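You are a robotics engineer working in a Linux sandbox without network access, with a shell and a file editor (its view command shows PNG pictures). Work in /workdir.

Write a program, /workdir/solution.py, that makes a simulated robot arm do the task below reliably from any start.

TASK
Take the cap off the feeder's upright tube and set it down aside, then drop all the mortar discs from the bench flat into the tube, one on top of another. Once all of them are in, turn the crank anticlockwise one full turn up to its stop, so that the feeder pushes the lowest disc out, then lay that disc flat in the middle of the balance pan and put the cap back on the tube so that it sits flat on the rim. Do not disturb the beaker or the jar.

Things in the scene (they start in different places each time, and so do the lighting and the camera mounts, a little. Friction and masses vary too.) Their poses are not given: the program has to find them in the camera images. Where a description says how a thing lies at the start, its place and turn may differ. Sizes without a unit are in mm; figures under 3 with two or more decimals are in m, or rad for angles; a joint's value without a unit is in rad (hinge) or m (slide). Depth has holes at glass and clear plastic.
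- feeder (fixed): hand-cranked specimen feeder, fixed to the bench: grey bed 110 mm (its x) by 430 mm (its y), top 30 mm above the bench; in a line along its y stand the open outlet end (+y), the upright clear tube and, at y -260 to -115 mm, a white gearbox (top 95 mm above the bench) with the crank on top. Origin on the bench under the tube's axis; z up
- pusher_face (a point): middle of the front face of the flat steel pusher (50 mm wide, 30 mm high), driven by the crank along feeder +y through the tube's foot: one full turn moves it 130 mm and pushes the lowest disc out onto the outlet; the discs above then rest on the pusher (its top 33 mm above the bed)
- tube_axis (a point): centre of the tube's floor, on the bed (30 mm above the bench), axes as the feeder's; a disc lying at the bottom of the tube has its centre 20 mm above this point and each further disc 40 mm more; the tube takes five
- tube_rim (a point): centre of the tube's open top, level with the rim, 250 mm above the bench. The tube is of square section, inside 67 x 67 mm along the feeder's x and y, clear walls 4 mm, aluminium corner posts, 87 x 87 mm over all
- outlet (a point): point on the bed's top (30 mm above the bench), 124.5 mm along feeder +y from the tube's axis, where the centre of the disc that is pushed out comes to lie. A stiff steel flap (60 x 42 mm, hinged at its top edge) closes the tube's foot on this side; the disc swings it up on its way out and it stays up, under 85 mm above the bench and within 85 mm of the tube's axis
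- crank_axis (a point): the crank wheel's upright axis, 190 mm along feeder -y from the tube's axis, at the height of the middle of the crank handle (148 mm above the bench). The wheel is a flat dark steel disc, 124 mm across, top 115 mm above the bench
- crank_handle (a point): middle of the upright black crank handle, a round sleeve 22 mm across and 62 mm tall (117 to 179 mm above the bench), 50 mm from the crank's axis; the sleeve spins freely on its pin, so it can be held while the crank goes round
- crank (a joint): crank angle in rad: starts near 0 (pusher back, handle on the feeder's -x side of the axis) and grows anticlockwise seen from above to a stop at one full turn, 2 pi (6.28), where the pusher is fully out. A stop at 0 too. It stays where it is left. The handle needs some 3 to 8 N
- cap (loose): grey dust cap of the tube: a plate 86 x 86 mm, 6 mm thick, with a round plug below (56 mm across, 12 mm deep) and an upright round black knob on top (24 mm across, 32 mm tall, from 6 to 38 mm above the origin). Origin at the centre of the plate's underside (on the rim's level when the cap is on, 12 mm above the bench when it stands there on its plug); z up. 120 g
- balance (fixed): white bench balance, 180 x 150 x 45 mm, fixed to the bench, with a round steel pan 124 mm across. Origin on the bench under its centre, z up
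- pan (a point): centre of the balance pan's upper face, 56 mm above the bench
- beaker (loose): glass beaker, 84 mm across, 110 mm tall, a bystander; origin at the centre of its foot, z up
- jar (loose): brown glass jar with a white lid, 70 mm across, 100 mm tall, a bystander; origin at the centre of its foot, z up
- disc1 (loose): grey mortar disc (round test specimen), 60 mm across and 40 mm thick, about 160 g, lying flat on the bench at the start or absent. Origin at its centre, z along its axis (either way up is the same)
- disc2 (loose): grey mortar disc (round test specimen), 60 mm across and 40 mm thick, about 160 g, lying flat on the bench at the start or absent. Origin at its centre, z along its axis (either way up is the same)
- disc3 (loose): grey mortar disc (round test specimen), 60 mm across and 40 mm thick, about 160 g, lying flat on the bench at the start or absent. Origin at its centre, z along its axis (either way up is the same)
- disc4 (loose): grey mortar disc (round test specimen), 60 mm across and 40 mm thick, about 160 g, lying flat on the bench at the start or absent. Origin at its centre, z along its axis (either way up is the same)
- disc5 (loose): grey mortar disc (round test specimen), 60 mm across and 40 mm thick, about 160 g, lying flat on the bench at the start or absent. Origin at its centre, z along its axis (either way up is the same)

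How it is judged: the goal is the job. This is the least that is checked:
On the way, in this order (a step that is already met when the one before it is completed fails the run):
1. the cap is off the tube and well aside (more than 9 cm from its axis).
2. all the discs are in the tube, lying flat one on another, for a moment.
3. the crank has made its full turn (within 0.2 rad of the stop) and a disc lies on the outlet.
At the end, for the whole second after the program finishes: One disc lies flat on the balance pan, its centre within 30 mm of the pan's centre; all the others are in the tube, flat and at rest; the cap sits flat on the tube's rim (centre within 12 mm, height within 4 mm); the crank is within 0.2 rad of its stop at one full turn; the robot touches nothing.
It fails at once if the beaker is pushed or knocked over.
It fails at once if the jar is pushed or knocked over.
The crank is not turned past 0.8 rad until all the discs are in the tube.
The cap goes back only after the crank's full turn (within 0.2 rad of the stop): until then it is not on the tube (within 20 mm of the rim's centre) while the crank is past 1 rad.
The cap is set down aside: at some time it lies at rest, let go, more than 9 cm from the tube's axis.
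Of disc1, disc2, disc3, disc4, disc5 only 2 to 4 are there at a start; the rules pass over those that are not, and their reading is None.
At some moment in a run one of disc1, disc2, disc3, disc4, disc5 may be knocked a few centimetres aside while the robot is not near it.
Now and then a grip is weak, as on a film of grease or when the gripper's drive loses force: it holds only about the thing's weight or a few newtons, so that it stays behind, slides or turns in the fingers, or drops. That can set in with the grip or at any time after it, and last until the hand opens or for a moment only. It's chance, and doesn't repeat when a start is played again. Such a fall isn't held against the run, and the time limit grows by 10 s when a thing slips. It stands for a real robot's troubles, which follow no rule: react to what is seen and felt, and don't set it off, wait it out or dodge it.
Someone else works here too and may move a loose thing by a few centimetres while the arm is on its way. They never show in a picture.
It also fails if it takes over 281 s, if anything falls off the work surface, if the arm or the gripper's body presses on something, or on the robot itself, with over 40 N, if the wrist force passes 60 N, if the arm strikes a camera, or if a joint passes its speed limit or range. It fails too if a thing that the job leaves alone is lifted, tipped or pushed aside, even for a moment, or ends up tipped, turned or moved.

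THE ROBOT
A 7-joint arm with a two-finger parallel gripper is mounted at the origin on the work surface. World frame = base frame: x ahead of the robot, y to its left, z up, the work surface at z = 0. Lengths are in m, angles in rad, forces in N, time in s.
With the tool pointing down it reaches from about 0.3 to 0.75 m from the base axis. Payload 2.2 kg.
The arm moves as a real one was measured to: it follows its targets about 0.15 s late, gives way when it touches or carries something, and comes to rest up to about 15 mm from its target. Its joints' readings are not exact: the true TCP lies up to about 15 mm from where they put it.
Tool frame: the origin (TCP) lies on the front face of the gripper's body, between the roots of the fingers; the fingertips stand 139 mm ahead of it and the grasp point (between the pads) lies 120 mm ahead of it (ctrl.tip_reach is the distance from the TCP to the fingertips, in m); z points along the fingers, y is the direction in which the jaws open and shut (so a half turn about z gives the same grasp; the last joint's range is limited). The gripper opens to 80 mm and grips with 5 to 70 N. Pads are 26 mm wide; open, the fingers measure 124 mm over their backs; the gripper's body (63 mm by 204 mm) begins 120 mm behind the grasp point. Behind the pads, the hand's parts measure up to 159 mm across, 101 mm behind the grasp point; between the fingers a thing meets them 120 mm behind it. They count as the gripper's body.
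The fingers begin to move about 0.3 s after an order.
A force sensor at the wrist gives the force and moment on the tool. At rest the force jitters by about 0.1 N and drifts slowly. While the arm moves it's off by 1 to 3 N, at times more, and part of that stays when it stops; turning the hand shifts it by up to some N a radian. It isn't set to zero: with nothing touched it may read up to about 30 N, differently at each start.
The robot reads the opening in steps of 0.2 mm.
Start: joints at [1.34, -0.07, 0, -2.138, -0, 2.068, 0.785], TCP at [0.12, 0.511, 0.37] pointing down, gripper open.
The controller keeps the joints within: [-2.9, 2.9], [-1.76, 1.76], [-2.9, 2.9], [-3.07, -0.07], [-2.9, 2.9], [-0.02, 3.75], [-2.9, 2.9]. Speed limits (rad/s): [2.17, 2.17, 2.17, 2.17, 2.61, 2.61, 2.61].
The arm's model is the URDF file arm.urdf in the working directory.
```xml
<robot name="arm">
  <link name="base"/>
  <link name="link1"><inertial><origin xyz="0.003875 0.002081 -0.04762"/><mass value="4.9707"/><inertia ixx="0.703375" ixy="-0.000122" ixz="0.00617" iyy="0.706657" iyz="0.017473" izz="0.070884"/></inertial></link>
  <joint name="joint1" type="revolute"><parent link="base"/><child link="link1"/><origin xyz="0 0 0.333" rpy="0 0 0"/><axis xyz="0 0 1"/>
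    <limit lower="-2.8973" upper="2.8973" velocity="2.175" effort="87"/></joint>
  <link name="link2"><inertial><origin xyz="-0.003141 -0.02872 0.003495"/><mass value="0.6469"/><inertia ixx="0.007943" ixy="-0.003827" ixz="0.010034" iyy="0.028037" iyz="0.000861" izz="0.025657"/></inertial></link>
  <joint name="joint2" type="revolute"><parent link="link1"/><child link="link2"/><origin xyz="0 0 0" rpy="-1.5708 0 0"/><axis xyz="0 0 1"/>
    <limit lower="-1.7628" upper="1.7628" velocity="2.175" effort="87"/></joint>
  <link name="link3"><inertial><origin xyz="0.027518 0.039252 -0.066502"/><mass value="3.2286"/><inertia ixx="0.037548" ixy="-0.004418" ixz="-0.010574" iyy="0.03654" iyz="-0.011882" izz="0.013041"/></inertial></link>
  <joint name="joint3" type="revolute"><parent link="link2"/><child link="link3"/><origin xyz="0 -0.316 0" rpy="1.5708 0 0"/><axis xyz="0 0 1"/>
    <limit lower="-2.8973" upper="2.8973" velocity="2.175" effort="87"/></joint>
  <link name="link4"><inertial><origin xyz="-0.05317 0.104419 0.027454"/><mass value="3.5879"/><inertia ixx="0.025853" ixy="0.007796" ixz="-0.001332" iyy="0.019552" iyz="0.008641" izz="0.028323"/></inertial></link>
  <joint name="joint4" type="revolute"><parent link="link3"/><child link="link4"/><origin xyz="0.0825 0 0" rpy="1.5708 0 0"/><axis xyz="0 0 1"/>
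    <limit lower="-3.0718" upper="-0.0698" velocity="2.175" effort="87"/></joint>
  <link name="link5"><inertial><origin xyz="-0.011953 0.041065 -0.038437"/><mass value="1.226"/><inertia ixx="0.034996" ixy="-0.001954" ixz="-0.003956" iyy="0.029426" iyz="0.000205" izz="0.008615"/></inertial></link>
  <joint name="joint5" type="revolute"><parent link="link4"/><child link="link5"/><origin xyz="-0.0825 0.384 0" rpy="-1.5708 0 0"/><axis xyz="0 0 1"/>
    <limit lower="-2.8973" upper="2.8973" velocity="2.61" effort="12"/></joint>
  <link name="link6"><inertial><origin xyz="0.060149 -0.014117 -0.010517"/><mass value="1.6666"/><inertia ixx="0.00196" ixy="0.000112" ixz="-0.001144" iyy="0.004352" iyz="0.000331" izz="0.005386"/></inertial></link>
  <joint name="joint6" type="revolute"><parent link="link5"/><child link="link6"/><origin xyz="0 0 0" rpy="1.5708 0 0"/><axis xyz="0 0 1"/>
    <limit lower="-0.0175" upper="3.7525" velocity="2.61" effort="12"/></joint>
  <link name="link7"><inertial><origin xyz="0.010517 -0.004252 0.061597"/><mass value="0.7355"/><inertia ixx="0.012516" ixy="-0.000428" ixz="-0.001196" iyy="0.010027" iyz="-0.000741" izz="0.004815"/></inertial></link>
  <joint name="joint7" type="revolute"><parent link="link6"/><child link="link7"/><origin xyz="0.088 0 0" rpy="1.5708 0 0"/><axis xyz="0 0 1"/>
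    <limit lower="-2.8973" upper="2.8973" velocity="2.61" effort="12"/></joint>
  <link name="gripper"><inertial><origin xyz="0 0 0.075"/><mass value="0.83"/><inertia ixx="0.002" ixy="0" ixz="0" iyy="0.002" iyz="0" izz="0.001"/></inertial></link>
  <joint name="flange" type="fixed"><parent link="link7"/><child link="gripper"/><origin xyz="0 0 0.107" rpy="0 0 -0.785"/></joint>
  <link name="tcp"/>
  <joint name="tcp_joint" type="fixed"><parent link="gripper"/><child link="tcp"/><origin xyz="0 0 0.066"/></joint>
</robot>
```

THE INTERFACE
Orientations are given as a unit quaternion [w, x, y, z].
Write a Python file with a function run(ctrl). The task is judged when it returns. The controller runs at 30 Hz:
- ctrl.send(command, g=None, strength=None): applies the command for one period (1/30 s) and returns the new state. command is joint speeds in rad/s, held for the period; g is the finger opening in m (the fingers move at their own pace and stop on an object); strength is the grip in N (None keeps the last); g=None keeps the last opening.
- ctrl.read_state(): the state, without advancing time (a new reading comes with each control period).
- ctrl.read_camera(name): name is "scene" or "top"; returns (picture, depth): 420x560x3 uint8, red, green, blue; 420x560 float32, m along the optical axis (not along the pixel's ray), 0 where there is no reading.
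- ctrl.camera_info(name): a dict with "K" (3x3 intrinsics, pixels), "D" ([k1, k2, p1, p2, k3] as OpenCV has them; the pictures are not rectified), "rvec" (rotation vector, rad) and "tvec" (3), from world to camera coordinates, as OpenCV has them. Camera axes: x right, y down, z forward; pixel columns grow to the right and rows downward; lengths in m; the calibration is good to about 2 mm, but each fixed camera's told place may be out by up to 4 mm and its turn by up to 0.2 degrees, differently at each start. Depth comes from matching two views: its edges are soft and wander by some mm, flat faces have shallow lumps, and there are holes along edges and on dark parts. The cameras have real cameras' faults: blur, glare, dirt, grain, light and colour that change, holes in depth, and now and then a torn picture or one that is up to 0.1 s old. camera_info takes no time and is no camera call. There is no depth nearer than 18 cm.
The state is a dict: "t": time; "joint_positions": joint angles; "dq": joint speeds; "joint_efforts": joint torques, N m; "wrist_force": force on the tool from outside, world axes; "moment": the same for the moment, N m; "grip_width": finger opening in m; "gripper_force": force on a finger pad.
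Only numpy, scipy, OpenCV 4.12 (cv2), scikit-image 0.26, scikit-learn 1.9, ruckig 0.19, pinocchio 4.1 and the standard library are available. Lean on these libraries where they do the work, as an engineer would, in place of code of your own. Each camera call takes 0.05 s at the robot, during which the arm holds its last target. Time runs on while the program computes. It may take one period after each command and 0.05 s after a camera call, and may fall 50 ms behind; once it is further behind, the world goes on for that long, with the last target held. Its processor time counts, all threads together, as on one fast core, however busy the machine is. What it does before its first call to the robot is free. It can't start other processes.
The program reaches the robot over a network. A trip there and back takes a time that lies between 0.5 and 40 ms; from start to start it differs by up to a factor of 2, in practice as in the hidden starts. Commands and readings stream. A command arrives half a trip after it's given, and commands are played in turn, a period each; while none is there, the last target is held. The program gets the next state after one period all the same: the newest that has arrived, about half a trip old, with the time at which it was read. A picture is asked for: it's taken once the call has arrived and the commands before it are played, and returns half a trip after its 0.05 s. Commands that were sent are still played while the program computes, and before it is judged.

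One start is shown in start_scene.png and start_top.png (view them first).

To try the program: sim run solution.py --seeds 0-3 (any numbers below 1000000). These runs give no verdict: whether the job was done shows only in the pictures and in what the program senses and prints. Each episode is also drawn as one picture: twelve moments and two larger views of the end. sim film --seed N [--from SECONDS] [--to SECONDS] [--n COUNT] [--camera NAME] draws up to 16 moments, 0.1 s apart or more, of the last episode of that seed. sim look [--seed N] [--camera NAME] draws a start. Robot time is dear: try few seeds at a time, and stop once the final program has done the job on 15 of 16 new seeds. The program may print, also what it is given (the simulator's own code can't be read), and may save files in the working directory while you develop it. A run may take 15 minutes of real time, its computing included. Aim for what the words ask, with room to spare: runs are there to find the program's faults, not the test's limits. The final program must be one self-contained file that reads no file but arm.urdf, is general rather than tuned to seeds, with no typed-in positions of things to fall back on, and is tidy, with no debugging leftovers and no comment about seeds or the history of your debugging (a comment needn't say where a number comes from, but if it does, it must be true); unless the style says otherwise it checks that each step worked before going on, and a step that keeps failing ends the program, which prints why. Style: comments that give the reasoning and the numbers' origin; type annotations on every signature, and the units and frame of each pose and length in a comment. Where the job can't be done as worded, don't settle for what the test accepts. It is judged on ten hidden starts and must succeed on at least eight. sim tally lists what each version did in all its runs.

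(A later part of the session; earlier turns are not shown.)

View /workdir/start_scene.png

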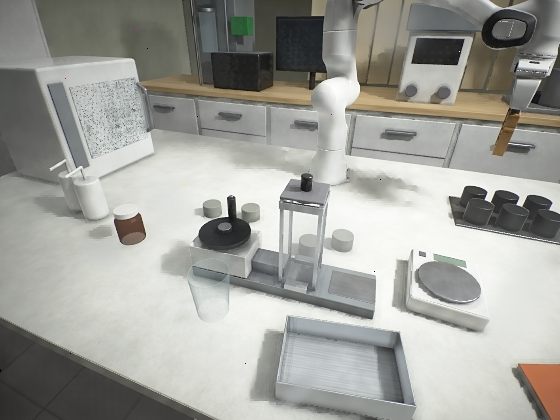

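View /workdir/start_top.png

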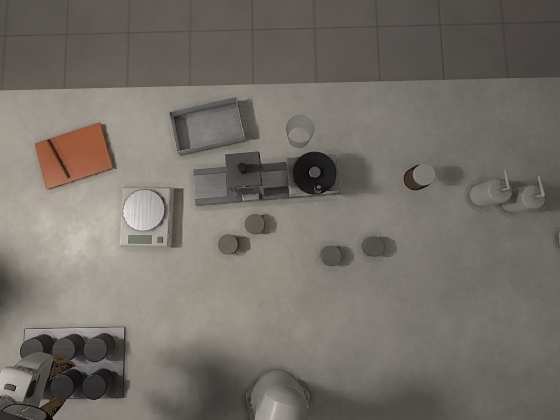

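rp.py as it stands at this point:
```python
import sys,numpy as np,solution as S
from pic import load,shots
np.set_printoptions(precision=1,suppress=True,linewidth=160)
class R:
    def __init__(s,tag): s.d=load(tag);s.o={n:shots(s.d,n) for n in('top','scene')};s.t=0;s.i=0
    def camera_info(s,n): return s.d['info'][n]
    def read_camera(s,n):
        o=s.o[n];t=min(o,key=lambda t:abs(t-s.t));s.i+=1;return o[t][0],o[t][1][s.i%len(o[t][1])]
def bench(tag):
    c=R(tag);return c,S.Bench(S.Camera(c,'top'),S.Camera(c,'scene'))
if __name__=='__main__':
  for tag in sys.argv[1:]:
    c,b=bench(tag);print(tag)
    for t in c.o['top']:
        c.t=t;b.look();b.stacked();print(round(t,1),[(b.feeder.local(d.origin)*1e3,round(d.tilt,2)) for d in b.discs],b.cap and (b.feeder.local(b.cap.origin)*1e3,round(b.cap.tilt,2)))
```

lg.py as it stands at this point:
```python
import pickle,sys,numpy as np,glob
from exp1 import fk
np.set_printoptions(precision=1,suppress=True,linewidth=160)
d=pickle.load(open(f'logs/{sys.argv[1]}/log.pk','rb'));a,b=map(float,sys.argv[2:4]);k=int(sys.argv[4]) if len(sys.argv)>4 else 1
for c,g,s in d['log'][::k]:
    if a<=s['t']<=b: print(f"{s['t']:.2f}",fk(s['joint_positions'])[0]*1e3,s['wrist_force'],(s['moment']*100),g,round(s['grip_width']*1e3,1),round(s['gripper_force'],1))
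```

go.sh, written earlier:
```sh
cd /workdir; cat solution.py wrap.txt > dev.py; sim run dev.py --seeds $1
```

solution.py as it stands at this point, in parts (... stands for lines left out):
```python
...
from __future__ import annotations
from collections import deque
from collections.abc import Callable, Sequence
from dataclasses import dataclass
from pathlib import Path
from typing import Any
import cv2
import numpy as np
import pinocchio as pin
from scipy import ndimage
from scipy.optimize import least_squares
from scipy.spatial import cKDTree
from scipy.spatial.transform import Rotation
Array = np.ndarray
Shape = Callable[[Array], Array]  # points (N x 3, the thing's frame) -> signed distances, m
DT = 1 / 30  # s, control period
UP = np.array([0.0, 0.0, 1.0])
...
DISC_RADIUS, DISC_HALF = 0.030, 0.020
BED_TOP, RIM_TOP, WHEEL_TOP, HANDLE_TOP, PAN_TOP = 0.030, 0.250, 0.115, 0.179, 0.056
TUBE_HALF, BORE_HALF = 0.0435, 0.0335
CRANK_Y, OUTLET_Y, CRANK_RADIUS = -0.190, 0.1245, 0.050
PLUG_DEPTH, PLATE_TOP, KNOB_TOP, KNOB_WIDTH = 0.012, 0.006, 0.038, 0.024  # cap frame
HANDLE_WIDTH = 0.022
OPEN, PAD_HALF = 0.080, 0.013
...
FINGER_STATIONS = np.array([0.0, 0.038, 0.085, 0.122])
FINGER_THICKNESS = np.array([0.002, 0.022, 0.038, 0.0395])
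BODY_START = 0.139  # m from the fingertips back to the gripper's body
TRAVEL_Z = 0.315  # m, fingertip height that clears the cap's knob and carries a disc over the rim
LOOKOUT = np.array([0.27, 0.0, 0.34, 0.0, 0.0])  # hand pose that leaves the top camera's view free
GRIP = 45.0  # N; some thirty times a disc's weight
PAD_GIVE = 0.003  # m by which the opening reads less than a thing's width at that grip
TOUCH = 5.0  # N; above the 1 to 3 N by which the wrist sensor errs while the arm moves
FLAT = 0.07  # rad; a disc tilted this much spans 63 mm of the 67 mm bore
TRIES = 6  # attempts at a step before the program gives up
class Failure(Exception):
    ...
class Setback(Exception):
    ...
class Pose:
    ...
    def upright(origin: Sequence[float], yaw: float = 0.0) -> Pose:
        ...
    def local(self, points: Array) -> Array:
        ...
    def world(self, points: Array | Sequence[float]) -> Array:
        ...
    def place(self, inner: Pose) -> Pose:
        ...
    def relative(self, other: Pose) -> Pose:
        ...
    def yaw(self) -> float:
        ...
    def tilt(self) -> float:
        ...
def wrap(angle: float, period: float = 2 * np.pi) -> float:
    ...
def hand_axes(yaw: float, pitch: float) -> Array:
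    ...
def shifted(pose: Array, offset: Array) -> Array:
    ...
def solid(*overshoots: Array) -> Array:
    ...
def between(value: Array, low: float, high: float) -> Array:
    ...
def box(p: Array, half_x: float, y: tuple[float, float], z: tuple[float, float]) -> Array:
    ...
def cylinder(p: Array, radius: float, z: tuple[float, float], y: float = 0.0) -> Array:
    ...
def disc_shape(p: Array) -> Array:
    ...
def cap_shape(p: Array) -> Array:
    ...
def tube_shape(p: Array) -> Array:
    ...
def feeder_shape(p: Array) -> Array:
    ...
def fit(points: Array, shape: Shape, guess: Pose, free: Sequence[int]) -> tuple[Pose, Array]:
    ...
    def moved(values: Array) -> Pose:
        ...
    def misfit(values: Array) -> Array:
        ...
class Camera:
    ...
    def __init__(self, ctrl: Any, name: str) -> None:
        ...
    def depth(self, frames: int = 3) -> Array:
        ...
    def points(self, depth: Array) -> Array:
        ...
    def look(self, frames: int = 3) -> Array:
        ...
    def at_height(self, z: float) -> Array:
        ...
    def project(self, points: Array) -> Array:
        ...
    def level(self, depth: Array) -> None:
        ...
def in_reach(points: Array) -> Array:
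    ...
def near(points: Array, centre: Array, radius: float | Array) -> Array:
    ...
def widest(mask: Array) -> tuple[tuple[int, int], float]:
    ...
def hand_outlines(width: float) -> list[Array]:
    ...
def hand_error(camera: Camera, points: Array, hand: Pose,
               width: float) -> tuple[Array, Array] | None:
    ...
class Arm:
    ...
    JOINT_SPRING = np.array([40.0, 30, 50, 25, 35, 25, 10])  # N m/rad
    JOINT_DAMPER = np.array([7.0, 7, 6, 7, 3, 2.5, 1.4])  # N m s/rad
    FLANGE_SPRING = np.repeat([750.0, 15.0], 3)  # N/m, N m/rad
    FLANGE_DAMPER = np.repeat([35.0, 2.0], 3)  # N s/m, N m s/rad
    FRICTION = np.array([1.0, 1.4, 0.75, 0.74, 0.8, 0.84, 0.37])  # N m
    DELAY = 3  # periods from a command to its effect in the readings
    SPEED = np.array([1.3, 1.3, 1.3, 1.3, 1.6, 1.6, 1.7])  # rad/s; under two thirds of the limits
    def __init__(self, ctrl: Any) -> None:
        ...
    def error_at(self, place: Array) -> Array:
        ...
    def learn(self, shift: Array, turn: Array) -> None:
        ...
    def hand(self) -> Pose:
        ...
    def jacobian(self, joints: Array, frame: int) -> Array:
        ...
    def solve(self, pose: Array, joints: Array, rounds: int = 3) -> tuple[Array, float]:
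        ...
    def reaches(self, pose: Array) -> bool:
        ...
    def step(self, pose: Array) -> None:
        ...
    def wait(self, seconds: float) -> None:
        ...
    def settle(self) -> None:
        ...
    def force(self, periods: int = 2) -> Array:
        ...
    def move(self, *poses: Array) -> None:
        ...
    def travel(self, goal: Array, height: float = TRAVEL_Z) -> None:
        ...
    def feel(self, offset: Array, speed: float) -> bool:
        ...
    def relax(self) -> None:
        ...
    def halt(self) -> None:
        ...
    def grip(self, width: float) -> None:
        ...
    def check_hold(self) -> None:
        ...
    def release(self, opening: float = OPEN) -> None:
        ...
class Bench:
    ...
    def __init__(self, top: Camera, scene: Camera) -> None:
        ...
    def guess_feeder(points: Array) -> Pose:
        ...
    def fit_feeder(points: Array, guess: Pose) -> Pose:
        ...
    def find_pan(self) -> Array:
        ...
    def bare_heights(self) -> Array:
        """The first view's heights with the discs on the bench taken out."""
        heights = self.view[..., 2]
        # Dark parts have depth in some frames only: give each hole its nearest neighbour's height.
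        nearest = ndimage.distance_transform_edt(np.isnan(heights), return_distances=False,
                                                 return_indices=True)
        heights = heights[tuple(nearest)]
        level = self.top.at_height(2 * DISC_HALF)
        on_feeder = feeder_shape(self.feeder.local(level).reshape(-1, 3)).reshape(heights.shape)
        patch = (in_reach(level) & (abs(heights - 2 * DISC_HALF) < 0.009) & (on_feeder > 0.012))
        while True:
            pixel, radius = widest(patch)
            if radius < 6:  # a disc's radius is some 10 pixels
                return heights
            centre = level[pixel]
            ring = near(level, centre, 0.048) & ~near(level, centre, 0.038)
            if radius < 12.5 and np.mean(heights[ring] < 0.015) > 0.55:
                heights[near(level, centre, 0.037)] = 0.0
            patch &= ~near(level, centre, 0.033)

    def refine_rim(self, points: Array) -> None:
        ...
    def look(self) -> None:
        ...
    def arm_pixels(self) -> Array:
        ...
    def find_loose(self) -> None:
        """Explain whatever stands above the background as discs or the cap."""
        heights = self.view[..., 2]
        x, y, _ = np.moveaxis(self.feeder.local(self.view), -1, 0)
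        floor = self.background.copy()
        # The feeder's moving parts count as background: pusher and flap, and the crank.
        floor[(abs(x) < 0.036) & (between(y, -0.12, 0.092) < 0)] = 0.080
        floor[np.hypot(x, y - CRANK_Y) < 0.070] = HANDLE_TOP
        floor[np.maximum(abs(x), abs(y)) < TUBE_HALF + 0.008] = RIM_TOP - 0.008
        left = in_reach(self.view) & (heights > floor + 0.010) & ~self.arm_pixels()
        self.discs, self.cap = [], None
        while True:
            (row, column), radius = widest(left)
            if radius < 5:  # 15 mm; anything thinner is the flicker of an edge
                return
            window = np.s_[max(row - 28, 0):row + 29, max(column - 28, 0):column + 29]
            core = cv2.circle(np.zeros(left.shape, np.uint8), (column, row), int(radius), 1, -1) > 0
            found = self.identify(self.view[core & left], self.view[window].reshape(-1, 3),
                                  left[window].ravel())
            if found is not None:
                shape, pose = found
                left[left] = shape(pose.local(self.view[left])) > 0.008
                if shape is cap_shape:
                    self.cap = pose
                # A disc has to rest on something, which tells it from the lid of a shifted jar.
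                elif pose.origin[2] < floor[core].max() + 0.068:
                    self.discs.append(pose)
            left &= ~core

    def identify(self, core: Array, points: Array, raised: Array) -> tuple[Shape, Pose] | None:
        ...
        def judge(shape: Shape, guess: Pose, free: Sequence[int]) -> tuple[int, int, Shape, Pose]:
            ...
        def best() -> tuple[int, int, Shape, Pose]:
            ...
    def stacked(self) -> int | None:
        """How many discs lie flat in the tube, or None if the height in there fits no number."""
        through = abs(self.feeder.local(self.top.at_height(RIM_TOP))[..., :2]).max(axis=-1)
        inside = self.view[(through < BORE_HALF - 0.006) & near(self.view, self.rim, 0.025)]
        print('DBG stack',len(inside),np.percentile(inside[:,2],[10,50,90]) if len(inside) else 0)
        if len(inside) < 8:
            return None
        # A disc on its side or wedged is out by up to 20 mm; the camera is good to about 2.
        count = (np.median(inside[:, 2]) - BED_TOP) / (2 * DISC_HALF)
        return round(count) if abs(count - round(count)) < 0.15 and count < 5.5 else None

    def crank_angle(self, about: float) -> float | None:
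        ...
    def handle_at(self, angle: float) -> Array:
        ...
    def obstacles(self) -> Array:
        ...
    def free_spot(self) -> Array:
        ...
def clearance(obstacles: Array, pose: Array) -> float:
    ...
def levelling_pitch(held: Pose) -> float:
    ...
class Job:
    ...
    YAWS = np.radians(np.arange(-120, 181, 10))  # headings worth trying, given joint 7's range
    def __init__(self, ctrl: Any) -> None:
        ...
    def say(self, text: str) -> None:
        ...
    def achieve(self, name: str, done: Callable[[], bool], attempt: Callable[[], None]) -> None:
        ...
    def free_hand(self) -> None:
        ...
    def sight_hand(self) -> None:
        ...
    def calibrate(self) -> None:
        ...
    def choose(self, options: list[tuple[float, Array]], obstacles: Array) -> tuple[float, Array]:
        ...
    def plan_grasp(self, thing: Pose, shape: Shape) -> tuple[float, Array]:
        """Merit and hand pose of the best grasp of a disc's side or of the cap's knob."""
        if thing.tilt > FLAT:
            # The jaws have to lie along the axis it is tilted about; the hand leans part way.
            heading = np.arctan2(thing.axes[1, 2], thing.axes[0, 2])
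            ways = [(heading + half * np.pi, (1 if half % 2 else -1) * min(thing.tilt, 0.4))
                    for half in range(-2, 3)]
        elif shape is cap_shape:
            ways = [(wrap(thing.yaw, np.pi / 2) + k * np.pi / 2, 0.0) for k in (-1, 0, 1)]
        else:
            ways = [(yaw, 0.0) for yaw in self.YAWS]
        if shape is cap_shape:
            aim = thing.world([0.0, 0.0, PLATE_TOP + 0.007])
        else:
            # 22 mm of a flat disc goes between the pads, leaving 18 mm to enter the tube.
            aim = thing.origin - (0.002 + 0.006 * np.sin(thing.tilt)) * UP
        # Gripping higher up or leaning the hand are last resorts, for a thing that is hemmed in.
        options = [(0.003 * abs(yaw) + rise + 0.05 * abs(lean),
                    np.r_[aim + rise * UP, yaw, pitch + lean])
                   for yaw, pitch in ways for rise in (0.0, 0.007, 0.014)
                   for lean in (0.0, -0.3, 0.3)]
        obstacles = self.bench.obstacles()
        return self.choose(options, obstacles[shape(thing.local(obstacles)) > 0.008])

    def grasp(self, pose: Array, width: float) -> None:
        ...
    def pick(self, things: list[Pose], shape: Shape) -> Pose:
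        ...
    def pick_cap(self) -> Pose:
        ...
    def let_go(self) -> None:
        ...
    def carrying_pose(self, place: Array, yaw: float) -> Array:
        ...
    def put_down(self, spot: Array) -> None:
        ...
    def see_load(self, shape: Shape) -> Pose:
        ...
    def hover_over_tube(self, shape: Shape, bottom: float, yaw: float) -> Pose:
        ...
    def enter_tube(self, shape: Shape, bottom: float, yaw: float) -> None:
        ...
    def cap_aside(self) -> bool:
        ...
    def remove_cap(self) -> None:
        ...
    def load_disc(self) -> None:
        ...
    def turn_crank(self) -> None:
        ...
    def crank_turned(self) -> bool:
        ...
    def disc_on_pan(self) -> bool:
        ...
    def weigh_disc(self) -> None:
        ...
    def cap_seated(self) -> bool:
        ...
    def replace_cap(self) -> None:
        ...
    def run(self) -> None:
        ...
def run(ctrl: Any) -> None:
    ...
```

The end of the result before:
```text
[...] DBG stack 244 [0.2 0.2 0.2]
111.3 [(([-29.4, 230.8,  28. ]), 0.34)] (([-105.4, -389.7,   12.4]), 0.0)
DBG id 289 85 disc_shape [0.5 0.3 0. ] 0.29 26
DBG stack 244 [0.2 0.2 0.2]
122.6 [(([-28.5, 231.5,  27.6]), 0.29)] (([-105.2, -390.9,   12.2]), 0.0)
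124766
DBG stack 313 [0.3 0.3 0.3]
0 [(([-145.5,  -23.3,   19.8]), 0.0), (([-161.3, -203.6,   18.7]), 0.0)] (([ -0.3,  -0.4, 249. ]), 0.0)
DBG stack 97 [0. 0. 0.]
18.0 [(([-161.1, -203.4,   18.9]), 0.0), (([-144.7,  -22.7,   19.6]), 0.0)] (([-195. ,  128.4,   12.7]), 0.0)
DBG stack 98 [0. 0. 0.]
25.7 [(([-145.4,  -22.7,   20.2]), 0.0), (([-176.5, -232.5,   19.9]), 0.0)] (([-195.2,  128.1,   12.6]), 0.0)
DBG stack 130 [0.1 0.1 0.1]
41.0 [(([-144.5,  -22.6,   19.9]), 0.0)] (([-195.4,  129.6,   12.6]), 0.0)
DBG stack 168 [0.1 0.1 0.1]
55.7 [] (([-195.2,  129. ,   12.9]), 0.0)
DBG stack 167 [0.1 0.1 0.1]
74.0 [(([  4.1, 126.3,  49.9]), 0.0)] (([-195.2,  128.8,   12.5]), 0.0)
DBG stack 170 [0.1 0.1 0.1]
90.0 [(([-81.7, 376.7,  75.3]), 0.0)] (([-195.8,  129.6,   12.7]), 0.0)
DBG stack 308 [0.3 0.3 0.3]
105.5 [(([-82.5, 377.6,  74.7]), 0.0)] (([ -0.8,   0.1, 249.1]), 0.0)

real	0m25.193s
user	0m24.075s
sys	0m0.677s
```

```bash
cd /workdir; python3 - <<'E'
s=open('solution.py').read()
i=s.index("        on_feeder = feeder_shape(");j=s.index("        while True:",i)
s=s[:i]+'''        # The bed and the balance are about as tall as a disc, but a 90 mm circle fits in them.
        broad = cv2.morphologyEx(np.uint8(heights > 0.02), cv2.MORPH_OPEN,
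                                 cv2.getStructuringElement(cv2.MORPH_ELLIPSE, (31, 31)))
        patch = in_reach(level) & (abs(heights - 2 * DISC_HALF) < 0.009) & (broad == 0)
'''+s[j:]
s=s.replace("np.percentile(inside[:,2],[10,50,90]) if","(np.percentile(inside[:,2],[10,50,90])*1e3).round() if")
open('solution.py','w').write(s)
E
export OMP_NUM_THREADS=1 OPENBLAS_NUM_THREADS=1; python3 rp.py 126140 124174 122744 | sed 's/array//g' | grep -E '^0 |id'; python3 off.py p | grep -c '^     \['; bash go.sh 11-14 | grep -v -E 'DBG (hand|learn|stack|crank seen)'
```

```text
0 [(([-208. , -254.8,   19.5]), 0.0), (([-151.5,  137.4,   19.8]), 0.0), (([-148.5,    1.1,   19.4]), 0.0)] (([ -1.5,   1.2, 248.9]), 0.0)
0 [(([-177.7,  186.7,   19.8]), 0.0), (([-232.3, -223.2,   20.8]), 0.0)] (([  0. ,   0.8, 250. ]), 0.0)
0 [(([-142.7,  -19.2,   19.2]), 0.0), (([-149.6,   92.4,   19.8]), 0.0), (([-123.5, -227.9,   19.5]), 0.0)] (([  0. ,   1.6, 249.7]), 0.0)
DBG id 553 23 disc_shape [0.6 0.1 0.3] 0.56 26
23
seed 11: ran (106.07 s, 0.72 s of it while the program computed)
  peaks (forces smoothed over 0.04 s; joint_speed as a share of its limit): {'wrist_N': 12.89, 'joint_speed': 0.62}; upsets: ['disc5 knocked at 33.2 s']
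  printed:
    tag 124174
       0.0 s  found the feeder, the pan and 2 discs
       5.0 s  DBG pick [ 0.606 -0.045  0.263  0.031  0.   ] 0.020
      20.5 s  done: set the cap aside
      20.5 s  DBG pick [0.45  0.16  0.017 0.    0.   ] 0.020
      30.2 s  DBG held [ 3.6 -1.8 -6.1] rim [ 2.9  1.1 41.6] tilt [ 0.1 -1.5] n 595 0.99
      32.2 s  DBG enter False 10.9 F [-0.2 -0.2 -0.5]
      32.2 s  DBG held [ 3.3 -2.1 -6.1] rim [-0.4  0.5  9. ] tilt [ 1.8 -1.5] n 449 0.99
      36.2 s  done: load disc 1
      36.2 s  DBG pick [ 0.35  -0.241  0.019  0.     0.   ] 0.020
      46.7 s  DBG held [ 0.  -1.6 -3.5] rim [ 0.7  1.3 38.9] tilt [ 0.7 -0.3] n 584 0.99
      48.8 s  DBG enter False 13.6 F [-0.2 -0.4 -0.7]
      48.8 s  DBG held [-0.6 -2.1 -3.7] rim [-0.7  1.   6.5] tilt [ 3.1 -1.5] n 404 0.99
      52.8 s  done: load disc 2
      66.7 s  DBG crank 6.73 6.36 12.1
      71.0 s  done: turn the crank
      71.0 s  DBG pick [0.623 0.079 0.047 1.396 0.   ] 0.016
      87.9 s  done: lay the disc on the pan
      87.9 s  DBG pick [ 0.376  0.004  0.026 -0.096  0.   ] 0.020
      97.8 s  DBG held [ 1.  -1.4 10.5] rim [ 1.4  0.9 32. ] tilt [ 1.1 -0.5] n 494 0.95
     100.1 s  DBG enter True 11.9 F [-2.2  0.3  5.1]
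     104.4 s  done: put the cap back
     104.4 s  DBG cap [0.0005 0.0014 0.2502] disc [-0.0026 -0.0016  0.0193]
     104.4 s  the job is done
seed 12: ran (120.06 s, 0.88 s of it while the program computed)
  peaks (forces smoothed over 0.04 s; joint_speed as a share of its limit): {'wrist_N': 14.66, 'joint_speed': 0.66}; upsets: ['disc2 knocked at 17.8 s']
  printed:
    tag 122744
       0.0 s  found the feeder, the pan and 3 discs
       4.6 s  DBG pick [ 0.556  0.092  0.262 -0.003  0.   ] 0.020
      20.7 s  done: set the cap aside
      20.7 s  DBG pick [0.413 0.193 0.018 0.    0.   ] 0.020
      30.6 s  DBG held [ 0.4 -0.9 -6.5] rim [ 0.4 -0.2 42.3] tilt [ 1.1 -1.5] n 655 0.99
      32.7 s  DBG enter False 10.4 F [-0.1  0.4 -0.5]
      32.7 s  DBG held [ 0.5 -1.3 -6. ] rim [0.1 0.2 9. ] tilt [ 0.  -1.6] n 483 0.99
      36.4 s  done: load disc 1
      36.4 s  DBG pick [0.411 0.082 0.017 0.    0.   ] 0.020
      45.9 s  DBG held [ 0.8 -0.5 -7. ] rim [ 1.2  0.8 42.6] tilt [ 1.3 -1.1] n 658 0.99
      48.1 s  DBG enter False 10.0 F [ 0.1  0.3 -0.5]
      48.1 s  DBG held [ 0.6 -0.6 -6.7] rim [-0.2 -0.4  9.8] tilt [0.5 0.1] n 487 0.99
      51.6 s  done: load disc 2
      51.6 s  DBG pick [ 0.449 -0.122  0.017  0.175  0.   ] 0.005
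      61.7 s  DBG held [ 2.5 -0.5 -7.7] rim [ 2.5  0.2 43.5] tilt [ 1.6 -0.3] n 661 0.99
      63.6 s  DBG enter False 8.9 F [-0.4  0.2 -0.4]
      63.6 s  DBG held [ 1.9 -1.4 -6.8] rim [-0.9  0.4 10.1] tilt [-0.2 -0.8] n 494 0.99
      67.2 s  done: load disc 3
      81.1 s  DBG crank 6.71 6.32 13.2
      84.9 s  done: turn the crank
      84.9 s  DBG pick [0.567 0.215 0.048 1.396 0.   ] 0.015
     101.2 s  done: lay the disc on the pan
     101.2 s  DBG pick [ 0.442 -0.303  0.025  0.002  0.   ] 0.020
     111.8 s  DBG held [-1.4 -0.7  8.1] rim [-1.3  1.3 35.2] tilt [0.3 0.2] n 512 0.97
     114.6 s  DBG enter True 11.5 F [-1.6 -0.8  4.1]
     118.4 s  done: put the cap back
     118.4 s  DBG cap [-0.0008  0.0005  0.2495] disc [-0.0006 -0.0001  0.0206]
     118.4 s  the job is done
seed 13: ran (117.39 s, 0.72 s of it while the program computed)
  peaks (forces smoothed over 0.04 s; joint_speed as a share of its limit): {'wrist_N': 12.18, 'joint_speed': 0.62}; upsets: ['disc2 was moved 32 mm at 22.4 s', 'disc2 knocked at 53.8 s']
  printed:
    tag 124766
       0.0 s  found the feeder, the pan and 2 discs
       4.6 s  DBG pick [ 0.595  0.003  0.262 -0.012  0.   ] 0.020
      20.9 s  done: set the cap aside
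      20.9 s  DBG pick [ 0.42  -0.191  0.016  0.     0.   ] 0.020
      25.5 s  load disc 1: the fingers met something on the way down
      28.3 s  DBG pick [ 0.402 -0.218  0.018  0.     0.   ] 0.020
    DBG regrip
    DBG regrip
      40.4 s  DBG held [-1.1 -1.9 -5. ] rim [-1.1  1.1 40.7] tilt [ 0.5 -0.6] n 569 0.99
      42.6 s  DBG enter False 12.1 F [ 0.  -0.  -0.6]
      42.6 s  DBG held [-1.1 -1.8 -4.2] rim [-0.3  0.3  7.1] tilt [2.3 1. ] n 395 0.98
      46.6 s  done: load disc 1
      46.6 s  DBG pick [ 0.448 -0.012  0.018  0.     0.   ] 0.020
      56.4 s  DBG held [-1.7 -1.4 -6. ] rim [-1.4  1.2 41.3] tilt [-1.   0.2] n 568 0.99
      58.7 s  DBG enter False 11.1 F [-0.3 -0.2 -0.1]
      58.7 s  DBG held [-1.8 -2.6 -5.5] rim [-0.7  0.9  8.4] tilt [ 2.1 -0.2] n 409 0.98
      62.8 s  done: load disc 2
      77.3 s  DBG crank 6.70 6.36 13.2
      81.4 s  done: turn the crank
      81.4 s  DBG pick [ 0.601  0.129  0.048 -1.571  0.   ] 0.015
      99.0 s  done: lay the disc on the pan
      99.0 s  DBG pick [0.403 0.142 0.025 0.045 0.   ] 0.020
     109.4 s  DBG held [-1.  -1.7 10.1] rim [ 0.3  1.9 32.4] tilt [-0.2 -0.5] n 467 0.97
     111.7 s  DBG enter True 11.2 F [-2.4  0.2  5.7]
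     115.7 s  done: put the cap back
     115.7 s  DBG cap [-0.0001 -0.0007  0.2489] disc [ 0.     -0.0009  0.0187]
     115.7 s  the job is done
seed 14: ran (123.53 s, 0.85 s of it while the program computed)
  peaks (forces smoothed over 0.04 s; joint_speed as a share of its limit): {'wrist_N': 12.69, 'joint_speed': 0.6}; upsets: ['disc5 knocked at 49.1 s']
  printed:
    tag 124549
       0.0 s  found the feeder, the pan and 2 discs
       5.9 s  DBG pick [ 0.653 -0.008  0.263  0.222  0.   ] 0.019
    DBG weak True 10.7333 18.73227797448635 [ 0.653  -0.0085  0.2637  0.2225  0.    ]
      11.4 s  set the cap aside: it slipped out of the fingers
    DBG weak False 12.6 0.0 [ 0.653  -0.0085  0.3174  0.2225 -0.    ]
      15.9 s  DBG pick [ 0.654 -0.009  0.263  0.076  0.   ] 0.020
      34.1 s  done: set the cap aside
      34.1 s  DBG pick [0.44  0.126 0.018 0.    0.   ] 0.020
      44.0 s  DBG held [-1.3 -2.3 -5.8] rim [-1.5  2.  41.3] tilt [-0.7 -1.1] n 692 0.99
      45.9 s  DBG enter False 11.2 F [ 0.5 -0.  -0.6]
      45.9 s  DBG held [-1.4 -1.3 -5.7] rim [-0.3 -1.2  8.7] tilt [ 0.6 -0.8] n 496 1.00
      50.1 s  done: load disc 1
      50.1 s  DBG pick [ 0.431 -0.055  0.017  0.     0.   ] 0.020
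      60.1 s  DBG held [ 0.8 -2.5 -5.3] rim [ 1.   2.4 40.8] tilt [-0.1 -0.4] n 717 0.99
      62.4 s  DBG enter False 11.4 F [-0.2 -0.3 -0.4]
      62.4 s  DBG held [ 0.6 -1.2 -5.1] rim [-1.  -2.1  8.4] tilt [ 0.9 -0.4] n 498 1.00
      67.3 s  done: load disc 2
      82.1 s  DBG crank 6.74 6.38 11.5
      87.2 s  done: turn the crank
      87.2 s  DBG pick [ 0.642  0.117  0.047 -1.571  0.   ] 0.015
     104.3 s  done: lay the disc on the pan
     104.3 s  DBG pick [ 0.48  -0.264  0.025 -0.019  0.   ] 0.020
     115.2 s  DBG held [-2.5 -2.7 10.5] rim [-2.1  3.1 32.6] tilt [-0.1 -0.4] n 567 0.99
     117.4 s  DBG enter True 11.9 F [-1.9 -0.4  3.6]
     121.8 s  done: put the cap back
     121.8 s  DBG cap [ 0.0023 -0.0029  0.2502] disc [-0.0014 -0.0013  0.0198]
     121.8 s  the job is done
seed 11 drawn, picture: /workdir/pics/film_22_11.png
seed 12 drawn, picture: /workdir/pics/film_22_12.png
seed 13 drawn, picture: /workdir/pics/film_22_13.png
seed 14 drawn, picture: /workdir/pics/film_22_14.png
4 run
```

```bash
cd /workdir; python3 lg.py 124766 32.5 36.5 3 | awk '{print $1,$(NF-2),$(NF-1),$NF}' | paste -sd'|'
python3 - <<'E'
s=open('solution.py').read()
s=s.replace('''            # 22 mm of a flat disc goes between the pads, leaving 18 mm to enter the tube.
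            aim = thing.origin - (0.002 + 0.006 * np.sin(thing.tilt)) * UP''','''            # The pads take the upper half of a flat disc, leaving the lower to enter the tube.
            aim = thing.origin - 0.008 * np.sin(thing.tilt) * UP''')
open('solution.py','w').write(s)
E
cat > fault.txt <<'E'

_J=Job
class Job(_J):
    n=0;cr=0;cp=0
    def enter_tube(self,shape,bottom,yaw):
        arm=self.arm;b=self.bench
        if shape is disc_shape:
            self.n+=1
            if self.n==1:   # leave it on its side
                sp=b.free_spot();arm.travel(np.r_[sp[:2],.06,1.4,0.]);arm.move(np.r_[sp[:2],.05,1.4,-1.15]);arm.feel(-.02*UP,.025);self.let_go();arm.move(np.r_[sp[:2],.15,1.4,-1.15]);raise Setback('TEST side')
            if self.n==3:   # drop from height over the bed's edge
                p=b.feeder.world([-.06,.11,.3]);arm.travel(np.r_[p,0,0]);self.let_go();raise Setback('TEST bed edge')
        else:
            self.cp+=1
            if self.cp==1:
                p=b.feeder.world([-.055,0.,.29]);arm.travel(np.r_[p,0,0]);self.let_go();raise Setback('TEST cap off rim')
        super().enter_tube(shape,bottom,yaw)
    def grasp(self,pose,width):
        if width>.05 and self.n==1 and not pose[4]:   # a disc that sits turned in the fingers
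            super().grasp(pose+[0,0,.002,0,.28],width);self.lie=True;return
        super().grasp(pose,width)
    def pick(self,things,shape):
        self.lie=False;t=super().pick(things,shape)
        if self.lie: self.held.axes=np.diag([1.,-1,-1])
        return t
    def turn_crank(self):
        self.cr+=1;arm=self.arm;ch=arm.check_hold
        def c():
            if self.cr==1 and self.crank>3.3: arm.opening=.04
            if self.cr==1 and self.crank>4.2: arm.held_width=None;arm.halt();raise Setback('TEST crank')
            ch()
        arm.check_hold=c
        try: super().turn_crank()
        finally: arm.check_hold=ch
E
cat solution.py fault.txt wrap.txt > devf.py; sim run devf.py --seeds 20-23 | grep -v -E 'DBG (hand|learn|stack|crank seen)'
```

```text
32.58 0.08 80.0 0.0|32.68 0.08 80.0 0.0|32.78 0.08 80.0 0.0|32.88 0.0 80.0 0.0|32.98 0.0 80.0 0.0|33.08 0.0 80.0 0.0|33.18 0.0 80.0 0.0|33.28 0.0 74.5 0.0|33.38 0.0 65.1 0.0|33.48 0.0 57.1 45.0|33.58 0.0 57.1 45.0|33.68 0.0 57.9 12.9|33.78 0.0 58.1 12.1|33.88 0.072 58.1 12.1|33.98 0.072 58.1 12.1|34.08 0.072 58.1 12.1|34.18 0.072 60.7 0.0|34.28 0.072 69.1 0.0|34.38 0.0 71.6 0.0|34.48 0.0 72.0 0.0|34.58 0.0 72.0 0.0|34.68 0.0 71.2 0.0|34.78 0.0 63.6 0.0|34.88 0.0 56.0 45.0|34.98 0.0 56.0 45.0|35.08 0.0 58.8 5.6|35.18 0.0 58.8 5.3|35.28 0.072 58.8 5.3|35.38 0.072 58.8 5.3|35.48 0.072 58.8 5.3|35.58 0.072 61.7 0.0|35.68 0.072 69.7 0.0|35.78 0.0 71.6 0.0|35.88 0.0 72.0 0.0|35.98 0.0 72.0 0.0|36.08 0.0 71.2 0.0|36.18 0.0 63.6 0.0|36.28 0.0 56.0 45.0|36.38 0.0 56.0 45.0|36.48 0.0 56.0 45.0
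seed 20: ran (192.68 s, 1.97 s of it while the program computed)
  peaks (forces smoothed over 0.04 s; joint_speed as a share of its limit): {'wrist_N': 12.23, 'joint_speed': 0.67}; upsets: ['disc4 was moved 26 mm at 22.2 s']
  printed:
    tag 124866
       0.0 s  found the feeder, the pan and 2 discs
       4.5 s  DBG pick [ 0.567 -0.049  0.262  0.029  0.   ] 0.020
      20.8 s  done: set the cap aside
      20.8 s  DBG pick [0.445 0.002 0.019 0.    0.   ] 0.020
      26.4 s  load disc 1: the fingers met something on the way down
      29.0 s  DBG pick [0.453 0.158 0.021 0.    0.   ] 0.020
      44.9 s  load disc 1: TEST side
    DBG id 308 11 disc_shape [ 0.379 -0.148  0.028] 1.57 26
      48.8 s  DBG pick [0.422 0.019 0.02  0.    0.   ] 0.020
      61.2 s  DBG held [ 1.5 -1.6  0. ] rim [ 2.5  0.9 39.8] tilt [15.1  0.9] n 603 0.99
      63.2 s  DBG held [ 0.4 -0.2 -0.2] rim [-0.6 -1.  39.4] tilt [0.7 0.7] n 539 0.99
      65.2 s  DBG enter False 13.4 F [ 0.1 -0.1 -0.5]
      65.2 s  DBG held [-0.   0.5  0.3] rim [-0.5 -0.9  6.1] tilt [1.3 0.3] n 388 0.99
    DBG id 318 6 disc_shape [ 0.377 -0.148  0.028] 1.53 26
      68.6 s  done: load disc 1
      68.6 s  DBG pick [ 0.377 -0.148  0.02   1.417 -0.4  ] 0.016
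      87.1 s  DBG pick [0.382 0.009 0.019 0.    0.   ] 0.020
      97.2 s  load disc 2: TEST bed edge
      99.6 s  DBG pick [ 0.302 -0.06   0.021  0.     0.   ] 0.020
     109.2 s  DBG held [ 1.8 -2.5 -2.8] rim [ 2.1  2.  40.4] tilt [-0.7  1.3] n 557 0.99
     111.3 s  DBG enter False 14.2 F [ 0.1 -0.1 -0.6]
     111.3 s  DBG held [ 1.4 -2.5 -2.8] rim [-0.9 -0.2  5.8] tilt [ 1.6 -1.1] n 376 0.99
     115.0 s  done: load disc 2
    DBG weak True 125.3083 6.765372678637505 [ 0.6026 -0.2044  0.143   0.002   0.    ]
     126.0 s  turn the crank: TEST crank
    DBG weak False 126.8083 0.0 [ 0.5774 -0.19    0.143   0.002   0.    ]
     141.1 s  DBG crank 6.71 6.38 13.3
     145.5 s  done: turn the crank
     145.5 s  DBG pick [0.568 0.075 0.05  1.396 0.   ] 0.016
    DBG weak True 152.825 25.120712220668793 [ 0.5615  0.0924  0.15    1.3963 -0.    ]
    DBG weak False 152.925 42.78907522559166 [ 0.5556  0.1085  0.15    1.3963 -0.    ]
     161.2 s  done: lay the disc on the pan
     161.2 s  DBG pick [ 0.379 -0.342  0.025 -0.018  0.   ] 0.020
     172.6 s  put the cap back: TEST cap off rim
     174.9 s  DBG pick [ 0.334 -0.023  0.025 -0.319  0.   ] 0.019
    DBG weak True 183.5083 27.066675648093224 [ 0.528  -0.0445  0.315  -0.0522  0.0002]
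     184.8 s  DBG held [ 3.7 -1.9  8.9] rim [ 4.4  1.6 33.7] tilt [ 0.4 -0.3] n 447 0.97
     187.1 s  DBG enter False 13.5 F [-1.2  0.4  4.3]
    DBG weak False 188.0583 2.8863068861830743 [ 0.5633 -0.0506  0.2541  0.002   0.0002]
     190.9 s  done: put the cap back
     190.9 s  DBG cap [ 0.0004 -0.0007  0.2494] disc [-0.0038 -0.0017  0.0197]
     190.9 s  the job is done
seed 21: ran (189.22 s, 3.96 s of it while the program computed)
  peaks (forces smoothed over 0.04 s; joint_speed as a share of its limit): {'wrist_N': 11.97, 'joint_speed': 0.68}; upsets: ['disc3 knocked at 41.8 s']
  printed:
    tag 121816
       0.0 s  found the feeder, the pan and 3 discs
       5.1 s  DBG pick [ 0.62  -0.008  0.263 -0.089  0.   ] 0.020
      22.1 s  done: set the cap aside
      22.1 s  DBG pick [ 0.43  -0.037  0.021  0.     0.   ] 0.020
      33.8 s  load disc 1: the path leaves the arm's reach
      40.1 s  DBG pick [ 0.392  0.193  0.02  -0.349  0.   ] 0.019
      50.7 s  DBG held [ 1.2 -0.8  1.1] rim [ 1.5  0.1 38.5] tilt [15.3 -1.3] n 787 0.99
      52.7 s  DBG held [0.4 1.5 1.4] rim [-0.4 -2.2 39. ] tilt [-0.5 -0.9] n 722 0.99
      55.5 s  DBG enter False 14.6 F [-0.1 -0.2 -0.3]
      55.5 s  DBG held [0.7 1.3 0.9] rim [0.8 0.4 5.9] tilt [ 0.1 -1.3] n 498 1.00
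      59.0 s  done: load disc 1
      59.0 s  DBG pick [0.356 0.374 0.02  0.    0.   ] 0.020
      70.4 s  load disc 2: TEST bed edge
      73.3 s  DBG pick [0.338 0.004 0.02  0.    0.   ] 0.020
      84.0 s  DBG held [ 0.9 -1.3 -2.4] rim [ 1.9  1.3 40.2] tilt [-0.4 -0.1] n 696 0.99
      86.4 s  DBG enter False 14.5 F [ 0.1 -0.  -0.7]
      86.4 s  DBG held [ 1.8 -1.3 -2.6] rim [ 0.1 -0.7  5.7] tilt [ 0.5 -0.7] n 478 0.99
      90.8 s  done: load disc 2
      90.8 s  DBG pick [0.418 0.106 0.02  0.    0.   ] 0.020
     100.6 s  DBG held [ 1.1 -1.3 -3.4] rim [ 1.4  0.8 40.7] tilt [-1.1 -0.6] n 709 0.98
     102.7 s  DBG enter False 13.6 F [ 0.2 -0.1 -1. ]
     102.7 s  DBG held [ 1.5 -1.2 -3.2] rim [-0.1  0.6  6.1] tilt [-0.4 -1.1] n 480 0.98
     107.0 s  done: load disc 3
    DBG weak True 118.2833 10.59217291069217 [ 0.6383 -0.1644  0.143  -0.1019  0.    ]
     118.9 s  turn the crank: TEST crank
    DBG weak False 119.75 0.0 [ 0.616  -0.1488  0.143  -0.1019  0.    ]
     135.1 s  DBG crank 6.71 6.37 13.1
     139.3 s  done: turn the crank
     139.3 s  DBG pick [0.631 0.117 0.05  1.396 0.   ] 0.016
     156.3 s  done: lay the disc on the pan
     156.3 s  DBG pick [ 0.407 -0.313  0.026 -0.117  0.   ] 0.020
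     167.9 s  put the cap back: TEST cap off rim
    DBG id 451 235 cap_shape [0.482 0.066 0.04 ] 0.63 26
     170.5 s  put the cap back: it is not in view, or lies in a way that cannot be made out
    DBG id 327 105 disc_shape [0.481 0.064 0.032] 0.81 26
     171.4 s  put the cap back: it is not in view, or lies in a way that cannot be made out
    DBG id 337 93 disc_shape [0.483 0.069 0.031] 0.85 26
     172.6 s  put the cap back: it is not in view, or lies in a way that cannot be made out
    DBG id 468 218 cap_shape [0.482 0.065 0.041] 0.65 26
     173.5 s  DBG pick [ 0.475  0.069  0.052 -0.47   0.4  ] 0.016
     181.0 s  put the cap back: the fingers closed to 1 mm on a thing 24 mm wide
    DBG id 320 107 disc_shape [0.492 0.079 0.031] 0.81 26
     185.9 s  put the cap back: it is not in view, or lies in a way that cannot be made out
    DBG id 339 85 disc_shape [0.49  0.078 0.03 ] 2.29 26
    stopped: could not put the cap back: it is not in view, or lies in a way that cannot be made out
seed 22: ran (219.07 s, 5.67 s of it while the program computed)
  peaks (forces smoothed over 0.04 s; joint_speed as a share of its limit): {'wrist_N': 12.69, 'joint_speed': 0.67}
  printed:
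    tag 120624
       0.1 s  found the feeder, the pan and 4 discs
       5.8 s  DBG pick [ 0.643 -0.009  0.263  0.012  0.   ] 0.020
    DBG weak True 10.5 25.55070921778679 [ 0.6433 -0.0091  0.2635  0.0118  0.    ]
    DBG weak False 17.7333 0.48571753897704184 [0.3395 0.2097 0.0151 0.     0.002 ]
      22.2 s  done: set the cap aside
      22.2 s  DBG pick [ 0.483 -0.068  0.019  0.     0.   ] 0.020
      38.3 s  load disc 1: TEST side
    DBG id 375 9 disc_shape [ 0.408 -0.402  0.029] 1.55 26
      42.6 s  DBG pick [ 0.413 -0.159  0.02   0.     0.   ] 0.020
    DBG weak True 50.2917 19.105525240302086 [ 0.4126 -0.1588  0.1166  0.      0.28  ]
    DBG weak False 50.3583 44.11365509033203 [ 0.4126 -0.1588  0.1279  0.      0.28  ]
      54.5 s  DBG held [ 3.8 -2.   3.1] rim [ 4.8  2.1 36.7] tilt [17.3 -1.2] n 750 1.00
      56.3 s  DBG held [3.  0.6 2.7] rim [-0.8 -2.7 39.4] tilt [ 0. -1.] n 689 0.99
      59.0 s  DBG enter False 14.3 F [-0.1 -0.2 -0.7]
      59.0 s  DBG held [3.1 0.6 2.9] rim [0.4 0.8 5.5] tilt [ 0.2 -1.1] n 468 0.99
    DBG id 383 3 disc_shape [ 0.407 -0.402  0.03 ] 1.56 26
      62.5 s  done: load disc 1
      62.5 s  DBG pick [0.447 0.084 0.02  0.    0.   ] 0.020
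      73.0 s  load disc 2: TEST bed edge
    DBG id 377 6 disc_shape [ 0.408 -0.402  0.029] 1.53 26
      75.8 s  DBG pick [ 0.369 -0.263  0.019  0.     0.   ] 0.020
      86.9 s  DBG held [-0.3 -1.7 -6.6] rim [ 0.3  1.1 44.3] tilt [ 0.5 -0. ] n 632 0.99
      88.8 s  DBG enter False 10.2 F [ 0.5 -0.3 -0.7]
      88.8 s  DBG held [-0.7 -2.8 -5.7] rim [-0.9  1.   8.9] tilt [ 2.  -1.1] n 463 0.99
    DBG id 375 12 disc_shape [ 0.407 -0.403  0.029] 1.53 26
      93.3 s  done: load disc 2
      93.3 s  DBG pick [0.375 0.04  0.02  0.    0.   ] 0.020
     103.6 s  DBG held [ 1.1 -1.9 -4.2] rim [ 1.3  1.5 41.9] tilt [-0.6  0.4] n 642 1.00
     106.1 s  DBG enter False 12.4 F [-0.1 -0.4 -0.1]
     106.1 s  DBG held [ 0.7 -2.  -3.7] rim [-1.2  0.1  7.1] tilt [ 1.3 -1. ] n 451 0.99
    DBG id 377 10 disc_shape [ 0.408 -0.402  0.029] 1.52 26
     110.7 s  done: load disc 3
     110.7 s  DBG pick [ 0.408 -0.402  0.021  1.323 -0.4  ] 0.016
     130.2 s  DBG pick [0.452 0.031 0.019 0.    0.   ] 0.020
     139.9 s  DBG held [-0.1 -2.  -4.9] rim [-0.   1.6 42.6] tilt [ 0.5 -0.6] n 642 0.99
     141.8 s  DBG enter False 11.9 F [ 0.3  0.1 -0.9]
     141.8 s  DBG held [-0.1 -2.6 -4.2] rim [-0.2  0.7  7.3] tilt [ 1.5 -0.7] n 450 1.00
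     146.2 s  done: load disc 4
    DBG weak True 157.4167 12.322416039605741 [ 0.6812 -0.1601  0.143   0.0326  0.    ]
     158.0 s  turn the crank: TEST crank
    DBG weak False 158.8167 0.0 [ 0.6585 -0.1486  0.143   0.0326  0.    ]
     176.6 s  DBG crank 6.74 6.35 13.2
     181.4 s  done: turn the crank
     181.4 s  DBG pick [ 0.635  0.116  0.051 -1.396  0.   ] 0.016
     198.5 s  done: lay the disc on the pan
     198.5 s  DBG pick [ 0.335  0.204  0.025 -0.052  0.   ] 0.020
     209.8 s  put the cap back: TEST cap off rim
    DBG id 359 69 disc_shape [ 0.548 -0.001  0.032] 0.34 26
     212.6 s  put the cap back: it is not in view, or lies in a way that cannot be made out
    DBG id 362 73 disc_shape [0.547 0.002 0.032] 2.57 26
     213.5 s  put the cap back: it is not in view, or lies in a way that cannot be made out
    DBG id 351 65 disc_shape [ 0.548 -0.001  0.031] 0.26 26
     214.4 s  put the cap back: it is not in view, or lies in a way that cannot be made out
    DBG id 372 60 disc_shape [0.546 0.004 0.031] 0.6 26
     215.2 s  put the cap back: it is not in view, or lies in a way that cannot be made out
    DBG id 359 76 disc_shape [0.547 0.002 0.033] 0.56 26
     216.0 s  put the cap back: it is not in view, or lies in a way that cannot be made out
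    DBG id 353 65 disc_shape [ 0.548 -0.     0.032] 0.31 26
    stopped: could not put the cap back: it is not in view, or lies in a way that cannot be made out
seed 23: stopped at 43.57 s: the arm or the gripper's body pressed on something with over 40 N (gripper body/arm wrist3 on grip_c0) (43.57 s, 0.5 s of it while the program computed)
  peaks (forces smoothed over 0.04 s; joint_speed as a share of its limit): {'wrist_N': 29.76, 'joint_speed': 0.65}; upsets: ['disc1 was moved 27 mm at 21.8 s', 'disc3 knocked at 35.9 s']
  printed:
    tag 125738
       0.1 s  found the feeder, the pan and 2 discs
       4.8 s  DBG pick [ 0.585  0.01   0.263 -0.297  0.   ] 0.019
      20.4 s  done: set the cap aside
      20.4 s  DBG pick [ 0.39  -0.206  0.02   0.     0.   ] 0.020
      26.6 s  load disc 1: the fingers closed to 52 mm on a thing 60 mm wide
      30.2 s  DBG pick [ 0.411 -0.203  0.02   0.     0.   ] 0.020
seed 20 drawn, picture: /workdir/pics/film_26_20.png
seed 21 drawn, picture: /workdir/pics/film_26_21.png
seed 22 drawn, picture: /workdir/pics/film_26_22.png
seed 23 drawn, picture: /workdir/pics/film_26_23.png
4 run
```

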